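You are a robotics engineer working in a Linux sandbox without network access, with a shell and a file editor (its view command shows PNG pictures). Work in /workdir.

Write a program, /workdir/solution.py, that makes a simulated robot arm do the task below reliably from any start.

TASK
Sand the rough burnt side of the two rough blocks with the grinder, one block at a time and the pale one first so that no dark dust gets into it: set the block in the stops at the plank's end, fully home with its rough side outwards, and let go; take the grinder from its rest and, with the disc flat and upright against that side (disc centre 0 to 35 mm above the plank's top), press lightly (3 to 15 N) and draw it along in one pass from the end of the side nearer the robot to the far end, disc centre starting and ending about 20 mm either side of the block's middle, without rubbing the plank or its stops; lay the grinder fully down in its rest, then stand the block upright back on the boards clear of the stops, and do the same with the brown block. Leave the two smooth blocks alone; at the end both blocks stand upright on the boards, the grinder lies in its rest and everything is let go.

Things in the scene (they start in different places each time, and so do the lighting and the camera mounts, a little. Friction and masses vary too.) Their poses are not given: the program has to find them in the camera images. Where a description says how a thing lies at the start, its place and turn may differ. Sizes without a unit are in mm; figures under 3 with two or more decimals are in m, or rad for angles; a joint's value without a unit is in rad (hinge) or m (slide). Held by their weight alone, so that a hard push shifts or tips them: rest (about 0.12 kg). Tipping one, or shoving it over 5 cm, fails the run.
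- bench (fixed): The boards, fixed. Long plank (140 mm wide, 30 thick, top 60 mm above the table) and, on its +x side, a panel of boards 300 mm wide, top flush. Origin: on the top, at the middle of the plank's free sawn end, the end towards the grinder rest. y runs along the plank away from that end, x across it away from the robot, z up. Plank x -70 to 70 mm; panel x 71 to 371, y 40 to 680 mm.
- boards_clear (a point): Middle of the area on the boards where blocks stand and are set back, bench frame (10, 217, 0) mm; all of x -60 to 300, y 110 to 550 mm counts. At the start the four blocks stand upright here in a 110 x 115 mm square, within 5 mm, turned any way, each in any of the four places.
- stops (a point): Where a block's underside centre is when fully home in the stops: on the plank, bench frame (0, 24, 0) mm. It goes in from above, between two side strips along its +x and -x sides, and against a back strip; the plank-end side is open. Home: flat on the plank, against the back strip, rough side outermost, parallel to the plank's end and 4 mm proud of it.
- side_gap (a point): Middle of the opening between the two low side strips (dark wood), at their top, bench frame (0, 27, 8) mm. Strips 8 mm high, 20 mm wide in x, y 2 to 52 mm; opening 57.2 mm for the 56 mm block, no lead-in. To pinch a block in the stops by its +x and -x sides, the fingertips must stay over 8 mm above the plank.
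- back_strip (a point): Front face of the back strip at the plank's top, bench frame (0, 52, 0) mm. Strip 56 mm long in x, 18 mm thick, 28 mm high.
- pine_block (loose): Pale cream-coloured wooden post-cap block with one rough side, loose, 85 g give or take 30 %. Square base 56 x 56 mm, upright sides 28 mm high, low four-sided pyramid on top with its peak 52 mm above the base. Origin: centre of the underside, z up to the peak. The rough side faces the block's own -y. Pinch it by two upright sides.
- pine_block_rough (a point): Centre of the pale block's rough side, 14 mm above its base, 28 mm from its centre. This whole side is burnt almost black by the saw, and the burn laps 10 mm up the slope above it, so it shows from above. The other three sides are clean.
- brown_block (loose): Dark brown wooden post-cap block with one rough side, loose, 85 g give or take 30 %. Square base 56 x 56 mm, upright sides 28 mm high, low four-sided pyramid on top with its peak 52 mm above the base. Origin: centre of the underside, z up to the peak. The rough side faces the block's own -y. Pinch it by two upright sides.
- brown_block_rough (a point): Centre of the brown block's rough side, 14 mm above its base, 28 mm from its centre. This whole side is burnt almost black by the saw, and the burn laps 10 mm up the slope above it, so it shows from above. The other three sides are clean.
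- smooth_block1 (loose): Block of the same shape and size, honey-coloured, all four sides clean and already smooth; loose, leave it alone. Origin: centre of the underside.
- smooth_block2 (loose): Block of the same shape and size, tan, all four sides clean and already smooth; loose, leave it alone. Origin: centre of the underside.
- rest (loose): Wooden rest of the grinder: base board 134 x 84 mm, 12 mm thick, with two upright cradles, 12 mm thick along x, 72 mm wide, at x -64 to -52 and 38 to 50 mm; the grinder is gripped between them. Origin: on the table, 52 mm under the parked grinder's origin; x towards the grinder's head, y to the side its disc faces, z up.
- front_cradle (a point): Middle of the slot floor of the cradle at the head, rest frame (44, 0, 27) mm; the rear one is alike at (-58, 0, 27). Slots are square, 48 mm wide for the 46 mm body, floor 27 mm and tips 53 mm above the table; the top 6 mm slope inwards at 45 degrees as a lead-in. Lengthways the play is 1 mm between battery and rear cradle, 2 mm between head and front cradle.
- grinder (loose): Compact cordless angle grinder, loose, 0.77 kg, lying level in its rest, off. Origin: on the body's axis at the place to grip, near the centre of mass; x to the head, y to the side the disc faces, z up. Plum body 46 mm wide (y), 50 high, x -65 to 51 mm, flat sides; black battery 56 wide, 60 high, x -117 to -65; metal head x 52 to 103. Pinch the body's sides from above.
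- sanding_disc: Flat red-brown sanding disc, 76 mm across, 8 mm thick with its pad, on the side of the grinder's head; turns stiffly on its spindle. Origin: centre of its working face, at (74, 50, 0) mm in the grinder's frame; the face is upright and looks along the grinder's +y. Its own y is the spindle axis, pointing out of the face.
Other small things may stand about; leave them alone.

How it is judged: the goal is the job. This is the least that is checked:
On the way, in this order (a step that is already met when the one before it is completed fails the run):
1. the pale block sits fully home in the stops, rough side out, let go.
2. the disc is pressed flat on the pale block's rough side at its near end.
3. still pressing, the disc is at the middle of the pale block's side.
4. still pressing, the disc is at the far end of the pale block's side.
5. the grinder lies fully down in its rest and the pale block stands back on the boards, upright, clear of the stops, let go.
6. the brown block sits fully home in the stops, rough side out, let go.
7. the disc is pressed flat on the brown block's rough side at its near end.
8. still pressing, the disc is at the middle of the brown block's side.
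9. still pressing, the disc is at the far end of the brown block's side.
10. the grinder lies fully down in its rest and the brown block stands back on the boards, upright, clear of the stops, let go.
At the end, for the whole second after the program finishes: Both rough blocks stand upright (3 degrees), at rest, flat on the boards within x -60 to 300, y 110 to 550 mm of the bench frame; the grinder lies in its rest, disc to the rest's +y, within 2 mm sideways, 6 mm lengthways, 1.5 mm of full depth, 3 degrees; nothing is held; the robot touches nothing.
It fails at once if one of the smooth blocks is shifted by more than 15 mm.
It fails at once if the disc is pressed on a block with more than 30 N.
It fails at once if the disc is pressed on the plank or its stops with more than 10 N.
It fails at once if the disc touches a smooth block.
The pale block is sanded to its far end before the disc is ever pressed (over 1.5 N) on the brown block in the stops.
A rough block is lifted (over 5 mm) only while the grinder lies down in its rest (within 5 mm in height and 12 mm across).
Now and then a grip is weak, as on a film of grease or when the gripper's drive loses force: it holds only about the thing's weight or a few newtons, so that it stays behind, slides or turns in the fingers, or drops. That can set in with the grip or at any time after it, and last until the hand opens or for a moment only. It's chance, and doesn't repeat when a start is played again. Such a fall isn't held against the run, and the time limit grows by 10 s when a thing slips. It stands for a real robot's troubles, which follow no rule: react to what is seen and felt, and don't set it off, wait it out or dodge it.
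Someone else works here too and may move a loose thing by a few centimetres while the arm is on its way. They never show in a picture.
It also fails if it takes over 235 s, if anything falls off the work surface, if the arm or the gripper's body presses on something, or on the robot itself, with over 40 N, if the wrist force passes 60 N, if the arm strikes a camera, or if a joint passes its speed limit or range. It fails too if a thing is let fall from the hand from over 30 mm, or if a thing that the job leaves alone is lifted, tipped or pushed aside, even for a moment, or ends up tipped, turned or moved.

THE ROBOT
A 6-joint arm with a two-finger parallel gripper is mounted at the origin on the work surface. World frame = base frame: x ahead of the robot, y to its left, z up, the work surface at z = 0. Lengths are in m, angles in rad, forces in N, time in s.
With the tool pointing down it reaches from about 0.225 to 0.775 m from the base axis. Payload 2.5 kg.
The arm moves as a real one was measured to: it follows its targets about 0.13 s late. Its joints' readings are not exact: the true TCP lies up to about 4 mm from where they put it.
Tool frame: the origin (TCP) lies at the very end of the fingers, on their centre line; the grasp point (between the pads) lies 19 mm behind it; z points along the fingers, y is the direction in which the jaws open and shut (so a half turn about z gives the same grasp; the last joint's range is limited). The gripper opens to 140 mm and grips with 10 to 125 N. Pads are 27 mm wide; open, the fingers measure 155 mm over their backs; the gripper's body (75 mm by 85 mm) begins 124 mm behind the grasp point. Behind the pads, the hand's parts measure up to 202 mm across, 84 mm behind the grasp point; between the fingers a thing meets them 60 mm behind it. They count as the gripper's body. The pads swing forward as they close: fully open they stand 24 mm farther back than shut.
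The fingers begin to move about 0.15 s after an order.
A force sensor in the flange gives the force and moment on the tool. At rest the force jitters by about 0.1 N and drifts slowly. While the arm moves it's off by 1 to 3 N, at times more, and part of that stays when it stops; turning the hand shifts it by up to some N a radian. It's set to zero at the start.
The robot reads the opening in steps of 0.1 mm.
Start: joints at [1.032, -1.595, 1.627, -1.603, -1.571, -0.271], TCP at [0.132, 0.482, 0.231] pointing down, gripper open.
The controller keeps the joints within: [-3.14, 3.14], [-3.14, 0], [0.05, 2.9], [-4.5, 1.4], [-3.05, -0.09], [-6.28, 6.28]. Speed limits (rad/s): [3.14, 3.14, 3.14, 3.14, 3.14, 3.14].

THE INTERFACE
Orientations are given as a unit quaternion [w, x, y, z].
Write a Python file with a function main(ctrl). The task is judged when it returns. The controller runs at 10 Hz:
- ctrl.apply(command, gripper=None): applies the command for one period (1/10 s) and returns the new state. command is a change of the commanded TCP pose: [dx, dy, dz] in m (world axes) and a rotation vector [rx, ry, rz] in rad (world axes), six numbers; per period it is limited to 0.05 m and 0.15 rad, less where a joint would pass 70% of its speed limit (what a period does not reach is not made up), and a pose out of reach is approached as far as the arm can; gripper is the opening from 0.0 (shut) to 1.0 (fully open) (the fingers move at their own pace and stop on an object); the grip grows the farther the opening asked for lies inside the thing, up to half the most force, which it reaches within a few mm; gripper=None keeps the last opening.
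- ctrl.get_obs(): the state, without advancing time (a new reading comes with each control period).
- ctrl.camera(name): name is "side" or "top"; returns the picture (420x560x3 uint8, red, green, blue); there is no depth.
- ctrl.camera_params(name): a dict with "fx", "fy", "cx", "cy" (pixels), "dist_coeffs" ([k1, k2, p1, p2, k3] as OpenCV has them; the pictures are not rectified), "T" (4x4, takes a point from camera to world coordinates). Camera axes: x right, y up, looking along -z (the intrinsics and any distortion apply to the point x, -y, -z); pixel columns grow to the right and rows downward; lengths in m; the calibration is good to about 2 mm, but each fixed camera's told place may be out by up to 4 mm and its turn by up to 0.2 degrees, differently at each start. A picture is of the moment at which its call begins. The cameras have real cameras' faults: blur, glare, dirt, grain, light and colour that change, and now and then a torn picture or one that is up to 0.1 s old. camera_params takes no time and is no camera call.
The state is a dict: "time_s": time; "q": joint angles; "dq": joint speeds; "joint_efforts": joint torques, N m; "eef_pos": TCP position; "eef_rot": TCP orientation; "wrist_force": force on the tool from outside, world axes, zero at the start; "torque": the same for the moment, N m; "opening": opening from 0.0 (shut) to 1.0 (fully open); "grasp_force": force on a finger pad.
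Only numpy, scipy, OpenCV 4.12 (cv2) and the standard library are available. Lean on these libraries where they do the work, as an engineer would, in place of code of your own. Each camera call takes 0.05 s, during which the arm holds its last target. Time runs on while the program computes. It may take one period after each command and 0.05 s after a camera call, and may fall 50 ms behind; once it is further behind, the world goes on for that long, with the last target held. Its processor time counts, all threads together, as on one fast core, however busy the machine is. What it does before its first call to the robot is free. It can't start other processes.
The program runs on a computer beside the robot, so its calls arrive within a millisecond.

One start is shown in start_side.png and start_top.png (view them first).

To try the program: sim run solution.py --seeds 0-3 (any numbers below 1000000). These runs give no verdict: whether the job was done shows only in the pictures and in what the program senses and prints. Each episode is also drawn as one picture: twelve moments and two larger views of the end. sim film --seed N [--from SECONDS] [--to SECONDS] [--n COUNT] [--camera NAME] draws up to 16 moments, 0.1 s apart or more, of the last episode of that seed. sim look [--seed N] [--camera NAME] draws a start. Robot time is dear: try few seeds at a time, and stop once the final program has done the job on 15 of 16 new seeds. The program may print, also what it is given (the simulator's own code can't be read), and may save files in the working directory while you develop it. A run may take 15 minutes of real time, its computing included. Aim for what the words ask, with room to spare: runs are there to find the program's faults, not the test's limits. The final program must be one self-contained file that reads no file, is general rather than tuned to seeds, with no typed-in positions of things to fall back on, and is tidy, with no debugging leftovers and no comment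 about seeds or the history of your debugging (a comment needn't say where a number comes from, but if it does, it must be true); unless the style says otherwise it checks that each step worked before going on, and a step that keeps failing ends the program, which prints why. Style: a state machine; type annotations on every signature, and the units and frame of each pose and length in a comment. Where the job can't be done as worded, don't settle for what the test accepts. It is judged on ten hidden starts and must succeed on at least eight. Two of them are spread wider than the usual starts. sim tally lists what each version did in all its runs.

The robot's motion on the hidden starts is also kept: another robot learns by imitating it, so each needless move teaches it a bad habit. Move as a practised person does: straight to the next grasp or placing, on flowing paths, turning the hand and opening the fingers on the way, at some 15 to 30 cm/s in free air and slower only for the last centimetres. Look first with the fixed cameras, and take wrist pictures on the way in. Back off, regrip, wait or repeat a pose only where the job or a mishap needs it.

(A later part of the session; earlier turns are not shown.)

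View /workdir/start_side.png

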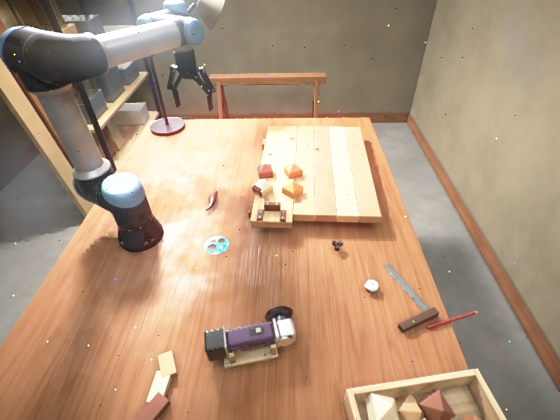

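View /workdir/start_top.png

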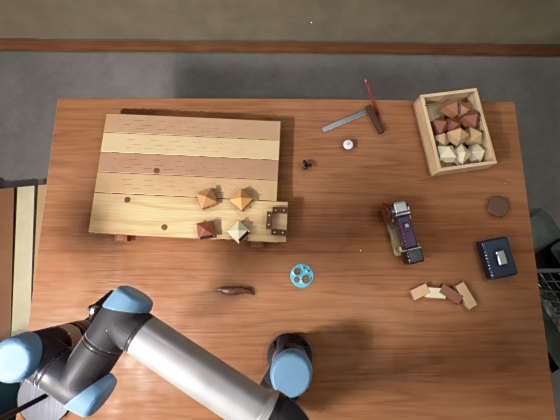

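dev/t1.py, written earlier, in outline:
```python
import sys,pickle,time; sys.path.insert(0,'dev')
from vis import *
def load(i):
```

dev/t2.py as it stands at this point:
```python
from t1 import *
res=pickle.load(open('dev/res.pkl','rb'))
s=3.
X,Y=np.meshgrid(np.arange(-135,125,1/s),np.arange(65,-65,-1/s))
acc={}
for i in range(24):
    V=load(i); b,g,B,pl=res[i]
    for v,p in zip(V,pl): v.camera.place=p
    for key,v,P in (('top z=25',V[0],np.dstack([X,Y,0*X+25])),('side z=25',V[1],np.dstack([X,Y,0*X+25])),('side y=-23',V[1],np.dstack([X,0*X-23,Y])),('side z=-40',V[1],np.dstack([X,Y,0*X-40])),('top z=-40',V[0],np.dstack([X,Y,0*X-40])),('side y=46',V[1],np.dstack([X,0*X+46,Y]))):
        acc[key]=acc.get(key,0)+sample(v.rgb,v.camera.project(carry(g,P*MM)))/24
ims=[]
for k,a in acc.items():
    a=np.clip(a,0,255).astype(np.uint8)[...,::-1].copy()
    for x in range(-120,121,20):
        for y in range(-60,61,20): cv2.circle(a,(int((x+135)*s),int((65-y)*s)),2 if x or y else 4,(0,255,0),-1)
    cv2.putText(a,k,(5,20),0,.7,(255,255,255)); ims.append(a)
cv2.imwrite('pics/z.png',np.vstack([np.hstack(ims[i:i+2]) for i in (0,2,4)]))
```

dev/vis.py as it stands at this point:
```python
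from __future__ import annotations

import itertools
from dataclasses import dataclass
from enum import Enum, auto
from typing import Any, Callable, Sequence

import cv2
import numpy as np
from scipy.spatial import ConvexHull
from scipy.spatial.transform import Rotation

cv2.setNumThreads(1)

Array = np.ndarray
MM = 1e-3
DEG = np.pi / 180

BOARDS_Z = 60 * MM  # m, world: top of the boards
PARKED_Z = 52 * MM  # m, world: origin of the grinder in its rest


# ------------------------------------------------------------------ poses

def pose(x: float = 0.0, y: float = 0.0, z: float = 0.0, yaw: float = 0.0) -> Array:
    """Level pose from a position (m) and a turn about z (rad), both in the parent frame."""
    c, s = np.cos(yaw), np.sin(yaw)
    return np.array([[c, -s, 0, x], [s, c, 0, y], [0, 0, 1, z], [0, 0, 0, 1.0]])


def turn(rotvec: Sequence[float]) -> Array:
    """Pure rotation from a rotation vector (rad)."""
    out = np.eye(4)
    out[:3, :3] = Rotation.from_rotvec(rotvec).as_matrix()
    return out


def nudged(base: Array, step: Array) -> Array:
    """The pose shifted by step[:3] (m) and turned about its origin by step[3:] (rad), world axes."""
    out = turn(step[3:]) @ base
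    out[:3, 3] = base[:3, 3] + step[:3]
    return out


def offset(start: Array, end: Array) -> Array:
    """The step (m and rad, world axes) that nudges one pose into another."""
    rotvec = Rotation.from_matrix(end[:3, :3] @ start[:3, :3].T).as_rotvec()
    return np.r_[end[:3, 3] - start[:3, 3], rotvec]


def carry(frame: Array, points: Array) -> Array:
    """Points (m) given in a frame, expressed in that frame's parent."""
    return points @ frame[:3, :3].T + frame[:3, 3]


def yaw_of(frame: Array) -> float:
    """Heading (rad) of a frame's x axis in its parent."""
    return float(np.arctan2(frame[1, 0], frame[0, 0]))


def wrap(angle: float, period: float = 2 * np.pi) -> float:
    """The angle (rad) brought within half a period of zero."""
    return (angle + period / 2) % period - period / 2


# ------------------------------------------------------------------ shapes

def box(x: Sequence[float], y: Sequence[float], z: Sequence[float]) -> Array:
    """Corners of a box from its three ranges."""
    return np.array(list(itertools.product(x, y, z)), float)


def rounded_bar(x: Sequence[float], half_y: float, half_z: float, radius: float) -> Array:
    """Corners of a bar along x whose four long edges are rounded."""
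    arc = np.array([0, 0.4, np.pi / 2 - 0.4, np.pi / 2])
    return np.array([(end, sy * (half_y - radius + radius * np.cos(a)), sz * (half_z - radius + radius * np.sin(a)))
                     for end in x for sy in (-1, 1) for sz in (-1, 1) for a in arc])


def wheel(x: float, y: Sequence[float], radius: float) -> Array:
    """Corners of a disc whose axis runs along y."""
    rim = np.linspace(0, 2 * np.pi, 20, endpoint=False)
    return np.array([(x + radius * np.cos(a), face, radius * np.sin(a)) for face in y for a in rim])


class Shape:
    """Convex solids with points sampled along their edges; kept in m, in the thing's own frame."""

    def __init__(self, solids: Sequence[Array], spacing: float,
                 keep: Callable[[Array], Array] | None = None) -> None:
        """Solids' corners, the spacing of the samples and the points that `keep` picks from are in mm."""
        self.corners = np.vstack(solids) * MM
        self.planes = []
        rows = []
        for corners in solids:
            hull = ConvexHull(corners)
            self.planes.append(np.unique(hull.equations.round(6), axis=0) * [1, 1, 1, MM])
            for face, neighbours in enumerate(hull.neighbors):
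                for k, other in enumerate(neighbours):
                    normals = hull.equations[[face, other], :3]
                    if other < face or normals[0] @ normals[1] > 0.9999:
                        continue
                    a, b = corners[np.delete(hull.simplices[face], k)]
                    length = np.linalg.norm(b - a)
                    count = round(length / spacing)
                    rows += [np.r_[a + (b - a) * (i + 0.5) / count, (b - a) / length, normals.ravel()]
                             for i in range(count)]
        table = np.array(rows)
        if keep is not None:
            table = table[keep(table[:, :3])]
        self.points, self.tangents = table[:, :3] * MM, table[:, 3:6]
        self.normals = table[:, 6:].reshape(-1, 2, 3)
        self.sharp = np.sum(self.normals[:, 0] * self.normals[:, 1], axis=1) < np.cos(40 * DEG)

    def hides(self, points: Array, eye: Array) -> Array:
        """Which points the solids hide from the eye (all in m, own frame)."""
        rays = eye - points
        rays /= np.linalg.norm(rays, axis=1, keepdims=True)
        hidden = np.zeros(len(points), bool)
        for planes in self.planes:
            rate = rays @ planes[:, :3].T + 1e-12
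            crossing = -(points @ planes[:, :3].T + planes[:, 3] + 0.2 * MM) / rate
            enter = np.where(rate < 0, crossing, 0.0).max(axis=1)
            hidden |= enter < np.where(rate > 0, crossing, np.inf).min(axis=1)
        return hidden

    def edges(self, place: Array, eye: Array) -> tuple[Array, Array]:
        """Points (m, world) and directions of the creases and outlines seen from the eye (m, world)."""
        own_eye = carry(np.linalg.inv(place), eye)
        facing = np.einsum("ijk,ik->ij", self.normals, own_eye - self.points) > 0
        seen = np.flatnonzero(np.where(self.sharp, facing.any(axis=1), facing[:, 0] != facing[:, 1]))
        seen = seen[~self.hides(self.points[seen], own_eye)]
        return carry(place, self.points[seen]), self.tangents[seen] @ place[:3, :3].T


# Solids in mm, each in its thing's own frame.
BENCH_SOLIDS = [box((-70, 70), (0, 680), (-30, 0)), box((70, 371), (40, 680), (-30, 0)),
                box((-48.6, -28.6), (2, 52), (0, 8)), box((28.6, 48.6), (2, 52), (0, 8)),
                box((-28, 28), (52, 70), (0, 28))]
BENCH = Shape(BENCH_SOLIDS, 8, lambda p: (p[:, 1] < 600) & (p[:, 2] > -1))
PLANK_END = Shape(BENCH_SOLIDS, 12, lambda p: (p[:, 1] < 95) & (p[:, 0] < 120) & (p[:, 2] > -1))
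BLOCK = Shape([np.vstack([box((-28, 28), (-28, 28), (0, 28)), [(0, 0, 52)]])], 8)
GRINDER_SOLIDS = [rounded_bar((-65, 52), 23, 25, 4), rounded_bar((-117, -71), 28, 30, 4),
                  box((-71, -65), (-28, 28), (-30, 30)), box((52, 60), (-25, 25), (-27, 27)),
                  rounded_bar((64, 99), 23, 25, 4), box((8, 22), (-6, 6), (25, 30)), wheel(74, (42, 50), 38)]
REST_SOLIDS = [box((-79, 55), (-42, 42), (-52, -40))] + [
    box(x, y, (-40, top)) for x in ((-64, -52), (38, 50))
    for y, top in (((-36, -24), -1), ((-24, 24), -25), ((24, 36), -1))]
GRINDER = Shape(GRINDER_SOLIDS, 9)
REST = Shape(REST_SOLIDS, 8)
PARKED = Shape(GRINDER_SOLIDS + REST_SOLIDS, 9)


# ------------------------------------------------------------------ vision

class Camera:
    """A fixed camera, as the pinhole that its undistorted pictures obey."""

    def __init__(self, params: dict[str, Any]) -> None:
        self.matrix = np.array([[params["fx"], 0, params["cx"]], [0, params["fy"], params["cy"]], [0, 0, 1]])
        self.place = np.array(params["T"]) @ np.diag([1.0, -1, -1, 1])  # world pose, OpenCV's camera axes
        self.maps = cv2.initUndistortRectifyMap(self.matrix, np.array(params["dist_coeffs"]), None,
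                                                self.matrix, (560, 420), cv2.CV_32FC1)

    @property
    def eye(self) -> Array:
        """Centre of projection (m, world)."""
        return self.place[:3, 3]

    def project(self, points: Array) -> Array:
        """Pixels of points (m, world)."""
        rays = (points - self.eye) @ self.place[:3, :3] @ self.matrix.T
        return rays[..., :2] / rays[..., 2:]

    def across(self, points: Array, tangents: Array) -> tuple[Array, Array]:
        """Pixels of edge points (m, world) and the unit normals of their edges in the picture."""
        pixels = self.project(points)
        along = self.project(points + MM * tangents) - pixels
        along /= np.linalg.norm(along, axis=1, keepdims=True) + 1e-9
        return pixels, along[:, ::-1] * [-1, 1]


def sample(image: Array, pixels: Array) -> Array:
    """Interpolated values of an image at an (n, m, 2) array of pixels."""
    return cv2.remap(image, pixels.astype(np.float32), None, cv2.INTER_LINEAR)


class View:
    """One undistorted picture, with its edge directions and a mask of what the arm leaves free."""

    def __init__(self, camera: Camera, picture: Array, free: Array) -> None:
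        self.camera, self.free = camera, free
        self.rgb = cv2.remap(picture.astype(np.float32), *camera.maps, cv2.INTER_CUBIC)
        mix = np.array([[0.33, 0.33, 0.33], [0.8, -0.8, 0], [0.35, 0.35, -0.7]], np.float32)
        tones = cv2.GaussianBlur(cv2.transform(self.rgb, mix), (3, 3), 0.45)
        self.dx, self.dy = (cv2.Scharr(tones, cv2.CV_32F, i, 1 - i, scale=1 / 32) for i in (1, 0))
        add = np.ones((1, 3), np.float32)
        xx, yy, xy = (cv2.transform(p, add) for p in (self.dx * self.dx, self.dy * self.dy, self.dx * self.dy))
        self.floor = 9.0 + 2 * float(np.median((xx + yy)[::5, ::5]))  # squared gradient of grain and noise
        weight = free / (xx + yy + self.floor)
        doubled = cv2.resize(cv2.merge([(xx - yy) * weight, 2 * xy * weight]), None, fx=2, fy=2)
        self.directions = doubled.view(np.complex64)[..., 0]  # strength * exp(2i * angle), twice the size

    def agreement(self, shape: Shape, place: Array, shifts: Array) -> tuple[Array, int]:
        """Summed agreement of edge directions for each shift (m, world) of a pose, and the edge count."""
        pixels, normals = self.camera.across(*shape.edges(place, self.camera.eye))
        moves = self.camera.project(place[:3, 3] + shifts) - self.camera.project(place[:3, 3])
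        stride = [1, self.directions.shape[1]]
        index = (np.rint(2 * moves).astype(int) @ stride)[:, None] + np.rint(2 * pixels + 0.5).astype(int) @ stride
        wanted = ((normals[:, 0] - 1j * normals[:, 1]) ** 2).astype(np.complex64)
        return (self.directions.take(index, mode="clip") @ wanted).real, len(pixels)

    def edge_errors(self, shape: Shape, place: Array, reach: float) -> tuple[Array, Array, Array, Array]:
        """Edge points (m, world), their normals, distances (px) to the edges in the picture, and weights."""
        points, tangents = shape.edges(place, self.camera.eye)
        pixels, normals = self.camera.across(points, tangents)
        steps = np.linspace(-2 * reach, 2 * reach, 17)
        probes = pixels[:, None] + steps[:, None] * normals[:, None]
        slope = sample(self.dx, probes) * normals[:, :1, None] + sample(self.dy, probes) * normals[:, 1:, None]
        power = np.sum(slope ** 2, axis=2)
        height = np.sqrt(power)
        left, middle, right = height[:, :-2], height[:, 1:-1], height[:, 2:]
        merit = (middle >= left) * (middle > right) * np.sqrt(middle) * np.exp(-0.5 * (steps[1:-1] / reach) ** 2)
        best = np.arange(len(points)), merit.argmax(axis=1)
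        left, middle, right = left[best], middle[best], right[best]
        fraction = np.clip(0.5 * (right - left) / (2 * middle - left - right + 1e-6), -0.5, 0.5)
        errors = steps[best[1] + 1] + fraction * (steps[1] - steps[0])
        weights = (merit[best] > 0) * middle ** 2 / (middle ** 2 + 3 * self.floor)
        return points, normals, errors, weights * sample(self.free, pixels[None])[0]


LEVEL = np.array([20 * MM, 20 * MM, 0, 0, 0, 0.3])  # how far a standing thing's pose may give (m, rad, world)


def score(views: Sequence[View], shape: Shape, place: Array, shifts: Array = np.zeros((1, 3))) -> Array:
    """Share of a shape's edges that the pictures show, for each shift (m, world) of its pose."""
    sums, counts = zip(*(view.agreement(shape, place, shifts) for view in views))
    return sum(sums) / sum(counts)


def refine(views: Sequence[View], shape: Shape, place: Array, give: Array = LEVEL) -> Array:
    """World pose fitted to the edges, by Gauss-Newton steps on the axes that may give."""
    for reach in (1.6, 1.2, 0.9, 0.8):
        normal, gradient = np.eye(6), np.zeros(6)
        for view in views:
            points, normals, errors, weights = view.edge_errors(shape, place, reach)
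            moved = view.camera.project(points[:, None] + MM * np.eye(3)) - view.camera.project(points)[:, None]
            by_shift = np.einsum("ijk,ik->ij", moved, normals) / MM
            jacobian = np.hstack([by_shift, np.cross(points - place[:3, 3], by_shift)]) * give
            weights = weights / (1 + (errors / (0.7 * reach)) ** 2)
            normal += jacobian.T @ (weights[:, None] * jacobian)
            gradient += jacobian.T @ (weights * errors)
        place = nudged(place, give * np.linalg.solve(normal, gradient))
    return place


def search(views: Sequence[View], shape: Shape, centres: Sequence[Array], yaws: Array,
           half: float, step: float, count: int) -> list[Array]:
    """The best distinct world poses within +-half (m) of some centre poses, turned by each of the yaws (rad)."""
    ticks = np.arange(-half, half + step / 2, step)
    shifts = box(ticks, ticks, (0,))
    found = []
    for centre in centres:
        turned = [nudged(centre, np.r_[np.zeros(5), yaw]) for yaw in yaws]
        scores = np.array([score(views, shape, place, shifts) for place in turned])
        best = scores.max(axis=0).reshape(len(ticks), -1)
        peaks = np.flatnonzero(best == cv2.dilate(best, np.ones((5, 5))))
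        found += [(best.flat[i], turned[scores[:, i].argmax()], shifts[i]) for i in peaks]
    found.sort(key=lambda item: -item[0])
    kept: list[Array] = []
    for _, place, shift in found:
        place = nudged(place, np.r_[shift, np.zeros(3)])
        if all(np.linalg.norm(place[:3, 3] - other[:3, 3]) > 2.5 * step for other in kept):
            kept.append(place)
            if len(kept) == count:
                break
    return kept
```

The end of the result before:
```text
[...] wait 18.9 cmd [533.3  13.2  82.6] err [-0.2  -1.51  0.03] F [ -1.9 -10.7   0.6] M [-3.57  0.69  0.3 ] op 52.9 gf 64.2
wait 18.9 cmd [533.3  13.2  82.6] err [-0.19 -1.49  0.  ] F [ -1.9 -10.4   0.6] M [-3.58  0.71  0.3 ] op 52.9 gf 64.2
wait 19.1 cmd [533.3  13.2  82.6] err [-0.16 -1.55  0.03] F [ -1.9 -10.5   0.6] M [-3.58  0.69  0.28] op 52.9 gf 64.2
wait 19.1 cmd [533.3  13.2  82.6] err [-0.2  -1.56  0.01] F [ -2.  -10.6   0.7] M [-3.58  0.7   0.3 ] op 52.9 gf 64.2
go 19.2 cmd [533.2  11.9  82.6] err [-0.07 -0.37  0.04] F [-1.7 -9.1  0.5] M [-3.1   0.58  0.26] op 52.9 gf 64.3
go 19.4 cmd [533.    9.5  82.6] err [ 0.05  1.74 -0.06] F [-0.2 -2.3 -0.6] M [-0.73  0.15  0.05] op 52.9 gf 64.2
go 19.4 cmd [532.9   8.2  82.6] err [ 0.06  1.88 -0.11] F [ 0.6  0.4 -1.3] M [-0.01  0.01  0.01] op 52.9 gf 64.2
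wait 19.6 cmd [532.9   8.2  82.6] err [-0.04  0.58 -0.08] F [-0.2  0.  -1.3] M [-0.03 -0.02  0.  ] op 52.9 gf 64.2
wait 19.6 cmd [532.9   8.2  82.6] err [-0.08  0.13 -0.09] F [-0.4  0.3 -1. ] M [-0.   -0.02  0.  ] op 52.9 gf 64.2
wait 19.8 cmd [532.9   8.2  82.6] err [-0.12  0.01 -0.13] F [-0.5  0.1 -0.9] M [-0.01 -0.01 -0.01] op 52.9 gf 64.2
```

```bash
cd /workdir; cat >> dev/vis.py <<'E'


def colour(view: View, place: Array, points: Array, normal: Array) -> tuple[Array, float]:
    """Median colour of points (mm, block frame) on one face, and how well (0 to 1) the camera sees them."""
    world = carry(place, points * MM)
    ray = view.camera.eye - world[0]
    pixels = view.camera.project(world)[None]
    facing = place[:3, :3] @ normal @ ray / np.linalg.norm(ray)
    return np.median(sample(view.rgb, pixels)[0], axis=0) + 1, max(facing - 0.15, 0) * sample(view.free, pixels).mean()


def appearance(views: Sequence[View], place: Array) -> tuple[Array, Array]:
    """A block's clean colour in each view, and how burnt its -y, +x, +y and -x sides look."""
    slope, side = np.array([0, -0.65, 0.76]), np.array([0, -1.0, 0])
    band = np.array([(x, -24.2, 31.3) for x in np.linspace(-17, 17, 9)])
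    crown = np.array([(x, y, 52 + y * 24 / 28) for y in (-14, -11) for x in np.linspace(-6, 6, 4)])
    wall = box(np.linspace(-20, 20, 5), (-28,), (9, 15, 21))
    clean, burn = np.zeros((len(views), 3)), np.zeros(4)
    for v, view in enumerate(views):
        faces = [place @ pose(yaw=k * np.pi / 2) for k in range(4)]
        crowns, bands, walls = ([colour(view, face, *patch) for face in faces]
                                for patch in ((crown, slope), (band, slope), (wall, side)))
        clean[v] = np.average([c for c, _ in crowns], axis=0, weights=[w + 1e-6 for _, w in crowns])
        for k in range(4):
            burn[k] += min(bands[k][1], crowns[k][1]) * np.log(crowns[k][0][0] / bands[k][0][0])
    return clean, burn
E
cat > dev/t3.py <<'E'
from t1 import *
res=pickle.load(open('dev/res.pkl','rb'))
np.set_printoptions(linewidth=200,suppress=True)
for i in range(24):
    V=load(i); b,g,B,pl=res[i]
    for v,p in zip(V,pl): v.camera.place=p
    A=[appearance(V,p) for p in B]
    C=np.log(np.array([a[0] for a in A])); C-=C.mean(0)
    pale=(C[:,:,2]+C[:,:,1]-C[:,:,0]); brown=(-2*C[:,:,1]+C[:,:,0])
    p=pale.sum(1).argmax(); q=brown.sum(1).argmax()
    m=lambda x,k:(x[k]-np.delete(x,k,0).max(0)).round(2)
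    g2=refine(V,PARKED,g); gs=[refine([v],PARKED,g2) for v in V]
    print(i,p,q,m(pale,p),m(brown,q),np.sort(A[p][1])[::-1][:2].round(2),np.sort(A[q][1])[::-1][:2].round(2),[A[k][1].max().round(2) for k in range(4) if k not in (p,q)],(offset(g,g2)[[0,1,5]]/[MM,MM,DEG]).round(1),(offset(*gs)[[0,1,5]]/[MM,MM,DEG]).round(1),score(V,PARKED,g2).round(2),np.round(carry(np.linalg.inv(b),np.array([B[p][:3,3],B[q][:3,3]]))[:,:2]*1e3).ravel())
E
python3 dev/t3.py | sed 's/np.float64//g'
```

View /workdir/pics/film_25_2.png

```text
0 2 3 [0.56 0.62] [0.07 0.43] [ 1.1 -0. ] [0.39 0.02] [(0.03), (0.03)] [-0.3 -0.3  0.1] [ 1.  -1.3 -0.4] [0.57] [-42. 274. -41. 156.]
1 0 1 [0.54 0.31] [0.5 0.3] [0.94 0.  ] [0.27 0.04] [(0.04), (0.01)] [-0.4  0.9  0.9] [ 1.9 -2.4  0.6] [0.5] [-45. 162. -42. 276.]
2 3 0 [0.78 0.82] [0.57 0.18] [0.12 0.01] [0.48 0.03] [(0.03), (0.04)] [-0.7 -0.4  0.7] [ 0.3  2.3 -1. ] [0.52] [-39. 275. 125. 334.]
3 3 1 [0.63 0.49] [0.5  0.41] [0.9  0.01] [0.22 0.04] [(0.04), (0.04)] [ 0.9  0.1 -0.1] [ 1.2 -1.2 -0. ] [0.52] [ 50. 345. -44. 279.]
4 2 3 [0.79 0.61] [0.54 0.52] [0.5  0.02] [0.55 0.04] [(0.05), (0.04)] [-0.   0.1 -0.2] [-0.7 -0.1  0.6] [0.53] [114. 153. -45. 160.]
5 1 3 [0.85 0.66] [0.54 0.52] [0.76 0.01] [0.45 0.04] [(0.03), (0.05)] [-1.1 -0.9 -1. ] [ 2.7 -2.1 -0.2] [0.48] [-43. 274.  71. 123.]
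6 0 1 [0.6  0.58] [0.68 0.39] [0.46 0.05] [0.39 0.05] [(0.04), (0.03)] [0.6 1.2 0.7] [-1.2  0.2 -0.3] [0.48] [-46. 165. 104. 180.]
7 3 2 [0.51 0.48] [0.51 0.34] [0.37 0.14] [0.85 0.12] [(0.05), (0.05)] [-0.1 -0.  -0.1] [-1.5 -0.9  0.6] [0.5] [126. 312. -43. 278.]
8 3 0 [0.81 0.48] [0.65 0.21] [0.89 0.02] [0.74 0.03] [(0.08), (0.03)] [-0.1  0.6  0.9] [ 0.5  1.2 -0.1] [0.53] [102. 278. -47. 158.]
9 3 0 [0.82 0.39] [0.67 0.48] [ 0.98 -0.  ] [0.12 0.06] [(0.03), (0.03)] [ 2.8  0.8 -0.8] [-0.9  0.3  0.3] [0.44] [-47. 276. 155. 129.]
10 2 0 [0.03 0.18] [0.02 0.22] [0.31 0.01] [0.25 0.01] [(0.01), (0.05)] [-0.8  0.6  0.6] [-0.3 -2.  -0.4] [0.51] [ 95. 114. -46. 275.]
11 0 3 [0.65 0.34] [0.62 0.36] [1.79 0.  ] [0.49 0.04] [(0.09), (0.03)] [-0.1 -0.1  0. ] [ 2.5 -1.9  0.5] [0.48] [-49. 158. -49. 277.]
12 1 3 [0.75 0.33] [0.58 0.14] [0.29 0.04] [0.52 0.1 ] [(0.07), (0.05)] [-0.7 -0.3 -0.8] [ 0.5 -3.2 -0.1] [0.51] [ 51. 317. -43. 162.]
13 3 0 [0.72 0.68] [0.45 0.6 ] [0.42 0.03] [0.87 0.02] [(0.05), (0.04)] [ 0.7  2.4 -1.5] [ 0.6 -1.6  0. ] [0.51] [ 60. 243. 137. 167.]
14 2 3 [0.82 0.51] [0.68 0.35] [0.68 0.  ] [0.42 0.02] [(0.08), (0.05)] [ 0.5 -0.2 -0.5] [ 1.4 -0.3  0.7] [0.54] [127. 166. -48. 163.]
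15 0 3 [0.78 0.61] [0.62 0.24] [0.19 0.01] [0.46 0.06] [(0.09), (0.09)] [-0.5  0.6  0.6] [ 0.5 -1.   0.1] [0.52] [-41. 278. -44. 164.]
16 1 0 [0.52 0.53] [0.43 0.4 ] [1.38 0.01] [0.17 0.07] [(0.06), (0.06)] [-0.6  0.4  0.1] [ 0.4 -0.4  0.3] [0.53] [-42. 162. 192. 249.]
17 0 2 [0.71 0.58] [0.59 0.58] [ 1.19 -0.  ] [0.29 0.06] [(0.02), (0.01)] [-0.5  0.9  1. ] [-0.4  0.1 -0.1] [0.51] [146. 125. -40. 276.]
18 3 2 [0.89 0.73] [0.33 0.48] [ 1.44 -0.  ] [0.95 0.05] [(0.05), (0.03)] [-0.1 -0.7  0.7] [1.3 1.2 0. ] [0.55] [ 40. 342. 136. 165.]
19 1 2 [0.79 0.56] [0.54 0.46] [0.87 0.02] [0.56 0.03] [(0.06), (0.07)] [-0.5  0.7  0.8] [ 0.6  0.3 -0.2] [0.47] [-38. 158. 115. 185.]
20 3 2 [0.84 0.67] [0.64 0.5 ] [ 1.26 -0.  ] [0.77 0.08] [(0.1), (0.06)] [0.4 2.2 0.3] [-0.8 -2.5  0.3] [0.52] [-45. 160.  74. 159.]
21 3 1 [0.51 0.23] [0.55 0.28] [1.42 0.  ] [0.95 0.04] [(0.03), (0.02)] [0.7 1.7 1. ] [ 0.5 -1.8  0. ] [0.51] [ 86. 255. -42. 163.]
22 2 0 [0.4  0.28] [0.64 0.43] [0.34 0.01] [0.78 0.09] [(0.01), (0.05)] [-0.4 -0.5 -0.6] [ 0.8 -1.   0.9] [0.55] [-43. 160. -41. 274.]
23 3 0 [0.79 0.54] [0.56 0.46] [0.56 0.07] [0.89 0.09] [(0.06), (0.05)] [-0.3 -0.7 -0.9] [-0.3  0.8 -0.6] [0.55] [130. 138. -48. 159.]
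```

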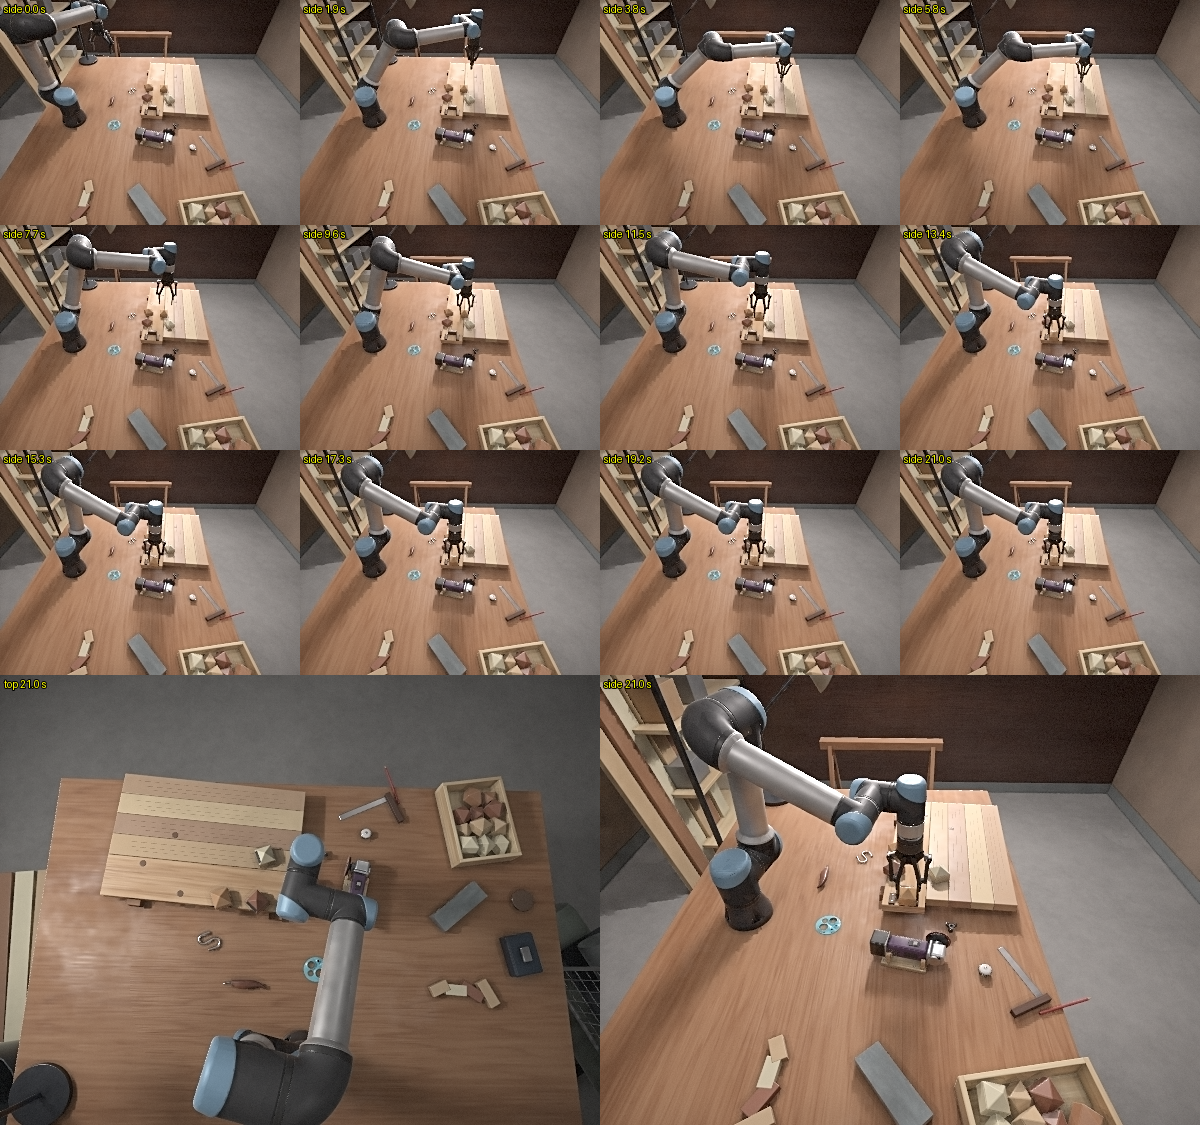

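```bash
cd /workdir; cat > dev/t4.py <<'E'
from t1 import *
res=pickle.load(open('dev/res.pkl','rb'))
out=[]
for i,k in ((2,3),(9,0),(15,0),(16,0),(3,1),(1,1),(7,3),(12,1)):
    V=load(i); b,g,B,pl=res[i]
    for v,p in zip(V,pl): v.camera.place=p
    out.append(np.vstack([draw(v,it,carry(B[k],np.array([0,0,.025])),16,16,6) for v in V for it in ([],[(BLOCK,B[k],(0,255,0))])]))
cv2.imwrite('pics/z.png',np.hstack(out))
E
python3 dev/t4.py
```

View /workdir/pics/z.png

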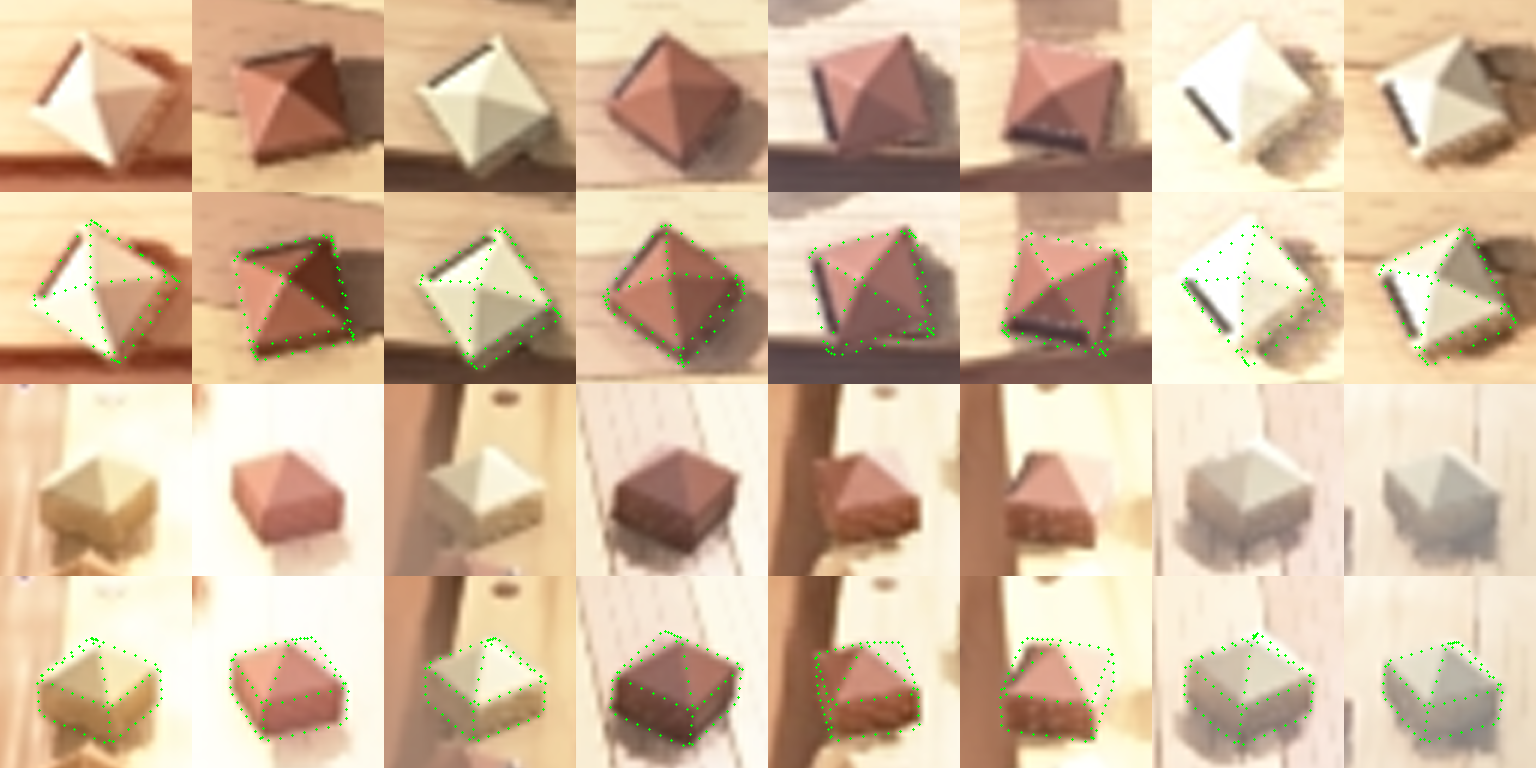

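```bash
cd /workdir; python3 - <<'E'
s=open('dev/vis.py').read()
s=s.replace('''BLOCK = Shape([np.vstack([box((-28, 28), (-28, 28), (0, 28)), [(0, 0, 52)]])], 8)
''','''BLOCK_SOLID = np.vstack([box((-28, 28), (-28, 28), (0, 28)), [(0, 0, 52)]])
BURN_SOLID = np.vstack([box((-20, 20), (-27.9,), (28,)), box((-20, 20), (-20.4,), (28, 34.5))])
BLOCK = Shape([BLOCK_SOLID], 8)
ROUGH_BLOCK = Shape([BLOCK_SOLID, BURN_SOLID], 8)
''')
a=s.index('def appearance')
s=s[:a]+'''SLOPE_NORMAL = np.array([0, -0.65, 0.76])  # of the slope above a block's -y side
BAND = np.array([(x, -24.2, 31.3) for x in np.linspace(-17, 17, 9)])  # mm, block frame: where the burn laps up
CROWN = np.array([(x, y, 52 + y * 24 / 28) for y in (-14, -11) for x in np.linspace(-6, 6, 4)])  # clean wood above


def tint(views: Sequence[View], place: Array) -> Array:
    """Log colour of a block's clean wood, averaged over the views."""
    means = []
    for view in views:
        colours, seen = zip(*(colour(view, place @ pose(yaw=k * np.pi / 2), CROWN) for k in range(4)))
        means.append(np.average(colours, axis=0, weights=np.add(seen, 1e-6)))
    return np.log(means).mean(axis=0)


def burn(views: Sequence[View], place: Array) -> float:
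    """How much darker the band over a block's -y side is than the wood above it."""
    total = 0.0
    for view in views:
        (band, band_seen), (crown, crown_seen) = colour(view, place, BAND), colour(view, place, CROWN)
        total += min(band_seen, crown_seen) * np.log(crown[0] / band[0])
    return total


def face_rough_side(views: Sequence[View], place: Array, give: Array = LEVEL) -> tuple[Array, float]:
    """A block's world pose turned so that -y is the burnt side, and that side's lead over the next darkest."""
    options = [refine(views, ROUGH_BLOCK, place @ pose(yaw=k * np.pi / 2), give) for k in range(4)]
    burns = np.array([burn(views, option) for option in options])
    return options[burns.argmax()], float(np.diff(np.sort(burns))[-1])
'''
s=s.replace('''points: Array, normal: Array) -> tuple[Array, float]:
    """Median colour of points (mm, block frame) on one face''','''points: Array) -> tuple[Array, float]:
    """Median colour of points (mm, block frame) on the -y slope''').replace("place[:3, :3] @ normal @ ray","place[:3, :3] @ SLOPE_NORMAL @ ray")
open('dev/vis.py','w').write(s)
E
cat > dev/t3.py <<'E'
from t1 import *
res=pickle.load(open('dev/res.pkl','rb'))
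np.set_printoptions(linewidth=200,suppress=True)
for i in range(24):
    V=load(i); b,g,B,pl=res[i]
    for v,p in zip(V,pl): v.camera.place=p
    C=np.array([tint(V,p) for p in B])
    p=(C@[-1,1,1]).argmax(); q=(C@[1,-2,0]).argmax()
    r=[face_rough_side(V,x) for x in B]
    print(i,p,q,np.round([r[p][1],r[q][1]]+[r[k][1] for k in range(4) if k not in (p,q)],2),[(offset(B[k],r[k][0])[[0,1,5]]/[MM,MM,DEG]).round(1) for k in (p,q)])
E
python3 dev/t3.py
```

```text
0 2 3 [1.13 0.38 0.02 0.01] [array([ -0.3,   0.3, -90.2]), array([ -0.2,   0. , -90.1])]
1 0 1 [0.94 0.21 0.01 0.  ] [array([-0. ,  0.2,  0.4]), array([  -0.3,   -0.1, -179.7])]
2 3 0 [0.13 0.46 0.03 0.04] [array([-0.2,  0.8, 91.1]), array([ -0.4,  -0. , -90.8])]
3 3 1 [0.89 0.21 0.02 0.01] [array([ 0.4, -0. , -0.5]), array([   0. ,   -0.8, -178.8])]
4 2 3 [0.5  0.5  0.04 0.04] [array([   0.1,    0.1, -179.9]), array([  -0.1,   -0.1, -179.8])]
5 1 3 [0.74 0.43 0.01 0.03] [array([ -0.2,  -0.2, -89.3]), array([-0.1,  0.2,  0.5])]
6 0 1 [0.41 0.34 0.04 0.01] [array([-0.1,  0.4, 90.4]), array([  -0. ,    0.1, -179.8])]
7 3 2 [0.21 0.75 0.01 0.04] [array([ -0.2,  -0. , 179.8]), array([ 0.1, -0.4,  0.8])]
8 3 0 [0.91 0.73 0.08 0.01] [array([ -0.2,  -0. , -90.4]), array([ -0.1,  -0.3, -90.1])]
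9 3 0 [1.06 0.06 0.02 0.  ] [array([ 0.5, -0.9, -1.2]), array([-0.1, -0.1, 90. ])]
10 2 0 [0.31 0.24 0.   0.03] [array([-0. , -0.3, -0.5]), array([  0. ,   0.1, -90.1])]
11 0 3 [1.84 0.44 0.04 0.02] [array([ 0.4, -0.5,  0.5]), array([  0.2,   0.2, 180. ])]
12 1 3 [0.3  0.42 0.05 0.03] [array([ -0. ,   0.8, 179.4]), array([-0.1, -0.3,  0.3])]
13 3 0 [0.38 0.85 0.02 0.02] [array([ 0.3,  0.3, 89.4]), array([ -0.3,  -0. , -89.8])]
14 2 3 [0.84 0.43 0.03 0.04] [array([  -1.9,    0.3, -177.1]), array([  0.3,  -0.1, 179.7])]
15 0 3 [0.19 0.39 0.05 0.01] [array([ 0. ,  0.5, 91.6]), array([ 0.4, -0.3,  1.4])]
16 1 0 [1.38 0.09 0.01 0.04] [array([ 0.2, -0.1, -0.8]), array([-0. , -0.1, 90.5])]
17 0 2 [1.19 0.24 0.01 0.  ] [array([ -0.3,  -0.2, -89.9]), array([  -0.2,    0.1, -179.9])]
18 3 2 [1.45 0.92 0.01 0.01] [array([ 0.1, -0.1, -0.3]), array([ -0.3,   0. , -90.3])]
19 1 2 [0.84 0.56 0.03 0.09] [array([-0.4, -0.2,  0.4]), array([  -0.4,    0.2, -180. ])]
20 3 2 [1.32 0.7  0.06 0.03] [array([ 0.4, -0.3,  1.5]), array([ -0.3,   0.2, 179.7])]
21 3 1 [1.4  0.91 0.02 0.02] [array([  0.1,   0.5, -89. ]), array([ -0. ,   0.1, -90.1])]
22 2 0 [0.35 0.7  0.   0.03] [array([-0.2, -0.1, 89.7]), array([-0.1,  0. , -0.3])]
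23 3 0 [0.49 0.82 0.   0.01] [array([  -0.1,    0.2, -179.9]), array([ 0.2, -0.1, -0.2])]
```

```bash
cd /workdir; python3 - <<'E'
s=open('dev/vis.py').read()
s=s.replace('''BLOCK_SOLID = np.vstack([box((-28, 28), (-28, 28), (0, 28)), [(0, 0, 52)]])
BURN_SOLID = np.vstack([box((-20, 20), (-27.9,), (28,)), box((-20, 20), (-20.4,), (28, 34.5))])
BLOCK = Shape([BLOCK_SOLID], 8)
ROUGH_BLOCK = Shape([BLOCK_SOLID, BURN_SOLID], 8)
''','''BLOCK = Shape([np.vstack([box((-28, 28), (-28, 28), (0, 28)), [(0, 0, 52)]])], 8)
''')
a=s.index('def colour')
s=s[:a]+'''def slope_colour(view: View, place: Array, out: float) -> tuple[Array, float]:
    """Colour of a line across a block's -y slope, `out` mm from its axis, and how well (0 to 1) it is seen."""
    points = carry(place, box(np.linspace(-0.6, 0.6, 9) * min(out, 28), (-out,), (52 - out * 24 / 28,)) * MM)
    pixels = view.camera.project(points)[None]
    ray = view.camera.eye - points[4]
    facing = place[:3, :3] @ [0, -0.65, 0.76] @ ray / np.linalg.norm(ray)
    seen = np.clip(2.5 * (facing - 0.15), 0, 1) * sample(view.free, pixels).mean()
    return np.median(sample(view.rgb, pixels)[0], axis=0).clip(1), seen


def sides(place: Array) -> list[Array]:
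    """The four world poses that give a block the same outline."""
    return [place @ pose(yaw=k * np.pi / 2) for k in range(4)]


def tint(views: Sequence[View], place: Array) -> Array:
    """Log colour of a block's clean wood, averaged over the views."""
    means = []
    for view in views:
        colours, seen = zip(*(slope_colour(view, side, 13) for side in sides(place)))
        means.append(np.average(colours, axis=0, weights=np.add(seen, 1e-6)))
    return np.log(means).mean(axis=0)


def burn(views: Sequence[View], place: Array) -> float:
    """How much darker the foot of a block's -y slope is than the wood above it."""
    total = 0.0
    for view in views:
        (clean, clean_seen), (band, band_seen) = slope_colour(view, place, 13), slope_colour(view, place, 24)
        contrast = clean[0] / band[0]
        if carry(np.linalg.inv(place), view.camera.eye)[1] > 0:
            # Seen from behind, the band is a thin dark line between the slope and the ground beyond.
            line = min(slope_colour(view, place, out)[0][0] for out in (26, 28, 30))
            contrast = max(contrast, min(clean[0], slope_colour(view, place, 42)[0][0]) / line)
        total += min(band_seen, clean_seen) * np.log(contrast)
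    return total
'''
open('dev/vis.py','w').write(s)
E
cat > dev/t3.py <<'E'
from t1 import *
res=pickle.load(open('dev/res.pkl','rb'))
np.set_printoptions(linewidth=200,suppress=True)
for i in range(24):
    V=load(i); b,g,B,pl=res[i]
    for v,p in zip(V,pl): v.camera.place=p
    C=np.array([tint(V,p) for p in B])
    p=(C@[-1,1,1]).argmax(); q=(C@[1,-2,0]).argmax()
    r=[np.array([burn(V,s) for s in sides(x)]) for x in B]
    print(i,p,q,r[p].round(2),r[q].round(2),np.round([r[k].max() for k in range(4) if k not in (p,q)],2))
E
python3 dev/t3.py
```

```text
0 2 3 [-0.04  0.01  0.01  1.78] [ 0.02 -0.03 -0.01  0.74] [0.04 0.06]
1 0 1 [ 1.37  0.   -0.01 -0.01] [0.02 0.04 0.39 0.06] [0.06 0.03]
2 3 0 [ 0.01  0.32 -0.    0.03] [0.05 0.01 0.03 0.82] [0.35 0.06]
3 3 1 [1.35 0.01 0.04 0.02] [0.03 0.03 0.49 0.07] [0.04 0.05]
4 2 3 [ 0.11 -0.01  0.86  0.03] [0.08 0.01 0.85 0.06] [0.06 0.05]
5 1 3 [ 0.07  0.01 -0.02  1.01] [ 0.8  -0.    0.02  0.05] [0.04 0.07]
6 0 1 [0.02 1.08 0.05 0.1 ] [ 0.1  -0.08  0.77  0.03] [0.05 0.05]
7 3 2 [0.13 0.   0.62 0.18] [1.18 0.01 0.02 0.17] [0.05 0.06]
8 3 0 [ 0.03  0.01 -0.    1.3 ] [0.06 0.02 0.03 1.03] [0.17 0.05]
9 3 0 [ 1.46  0.02 -0.   -0.01] [ 0.08  0.3   0.03 -0.01] [0.07 0.23]
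10 2 0 [ 0.59 -0.   -0.    0.01] [0.01 0.   0.02 0.35] [0.02 0.07]
11 0 3 [ 2.42  0.    0.04 -0.04] [0.07 0.03 1.02 0.02] [0.13 0.05]
12 1 3 [ 0.06 -0.01  0.62  0.01] [0.98 0.   0.03 0.13] [0.08 0.11]
13 3 0 [ 0.03  1.05  0.01 -0.  ] [0.03 0.   0.04 1.22] [0.07 0.08]
14 2 3 [ 0.1  -0.    1.   -0.02] [0.03 0.01 0.7  0.04] [0.1  0.08]
15 0 3 [-0.01  0.49  0.11  0.01] [0.97 0.02 0.06 0.08] [0.11 0.09]
16 1 0 [ 2.17  0.07 -0.01  0.  ] [0.06 0.42 0.01 0.09] [0.08 0.08]
17 0 2 [-0.04  0.07  0.1   1.8 ] [0.1  0.02 0.54 0.03] [0.12 0.1 ]
18 3 2 [ 2.32  0.02 -0.01 -0.  ] [0.08 0.   0.04 1.49] [0.06 0.09]
19 1 2 [ 1.97  0.05 -0.01  0.02] [0.07 0.02 0.81 0.02] [0.07 0.35]
20 3 2 [ 2.28  0.04 -0.01 -0.02] [0.09 0.03 1.15 0.1 ] [0.12 0.07]
21 3 1 [ 0.    0.   -0.    1.89] [0.04 0.01 0.06 1.31] [0.03 0.02]
22 2 0 [-0.01  0.88  0.15  0.01] [1.61 0.01 0.05 0.1 ] [0.06 0.06]
23 3 0 [ 0.03 -0.02  0.9   0.07] [ 1.27 -0.    0.01  0.11] [0.07 0.06]
```

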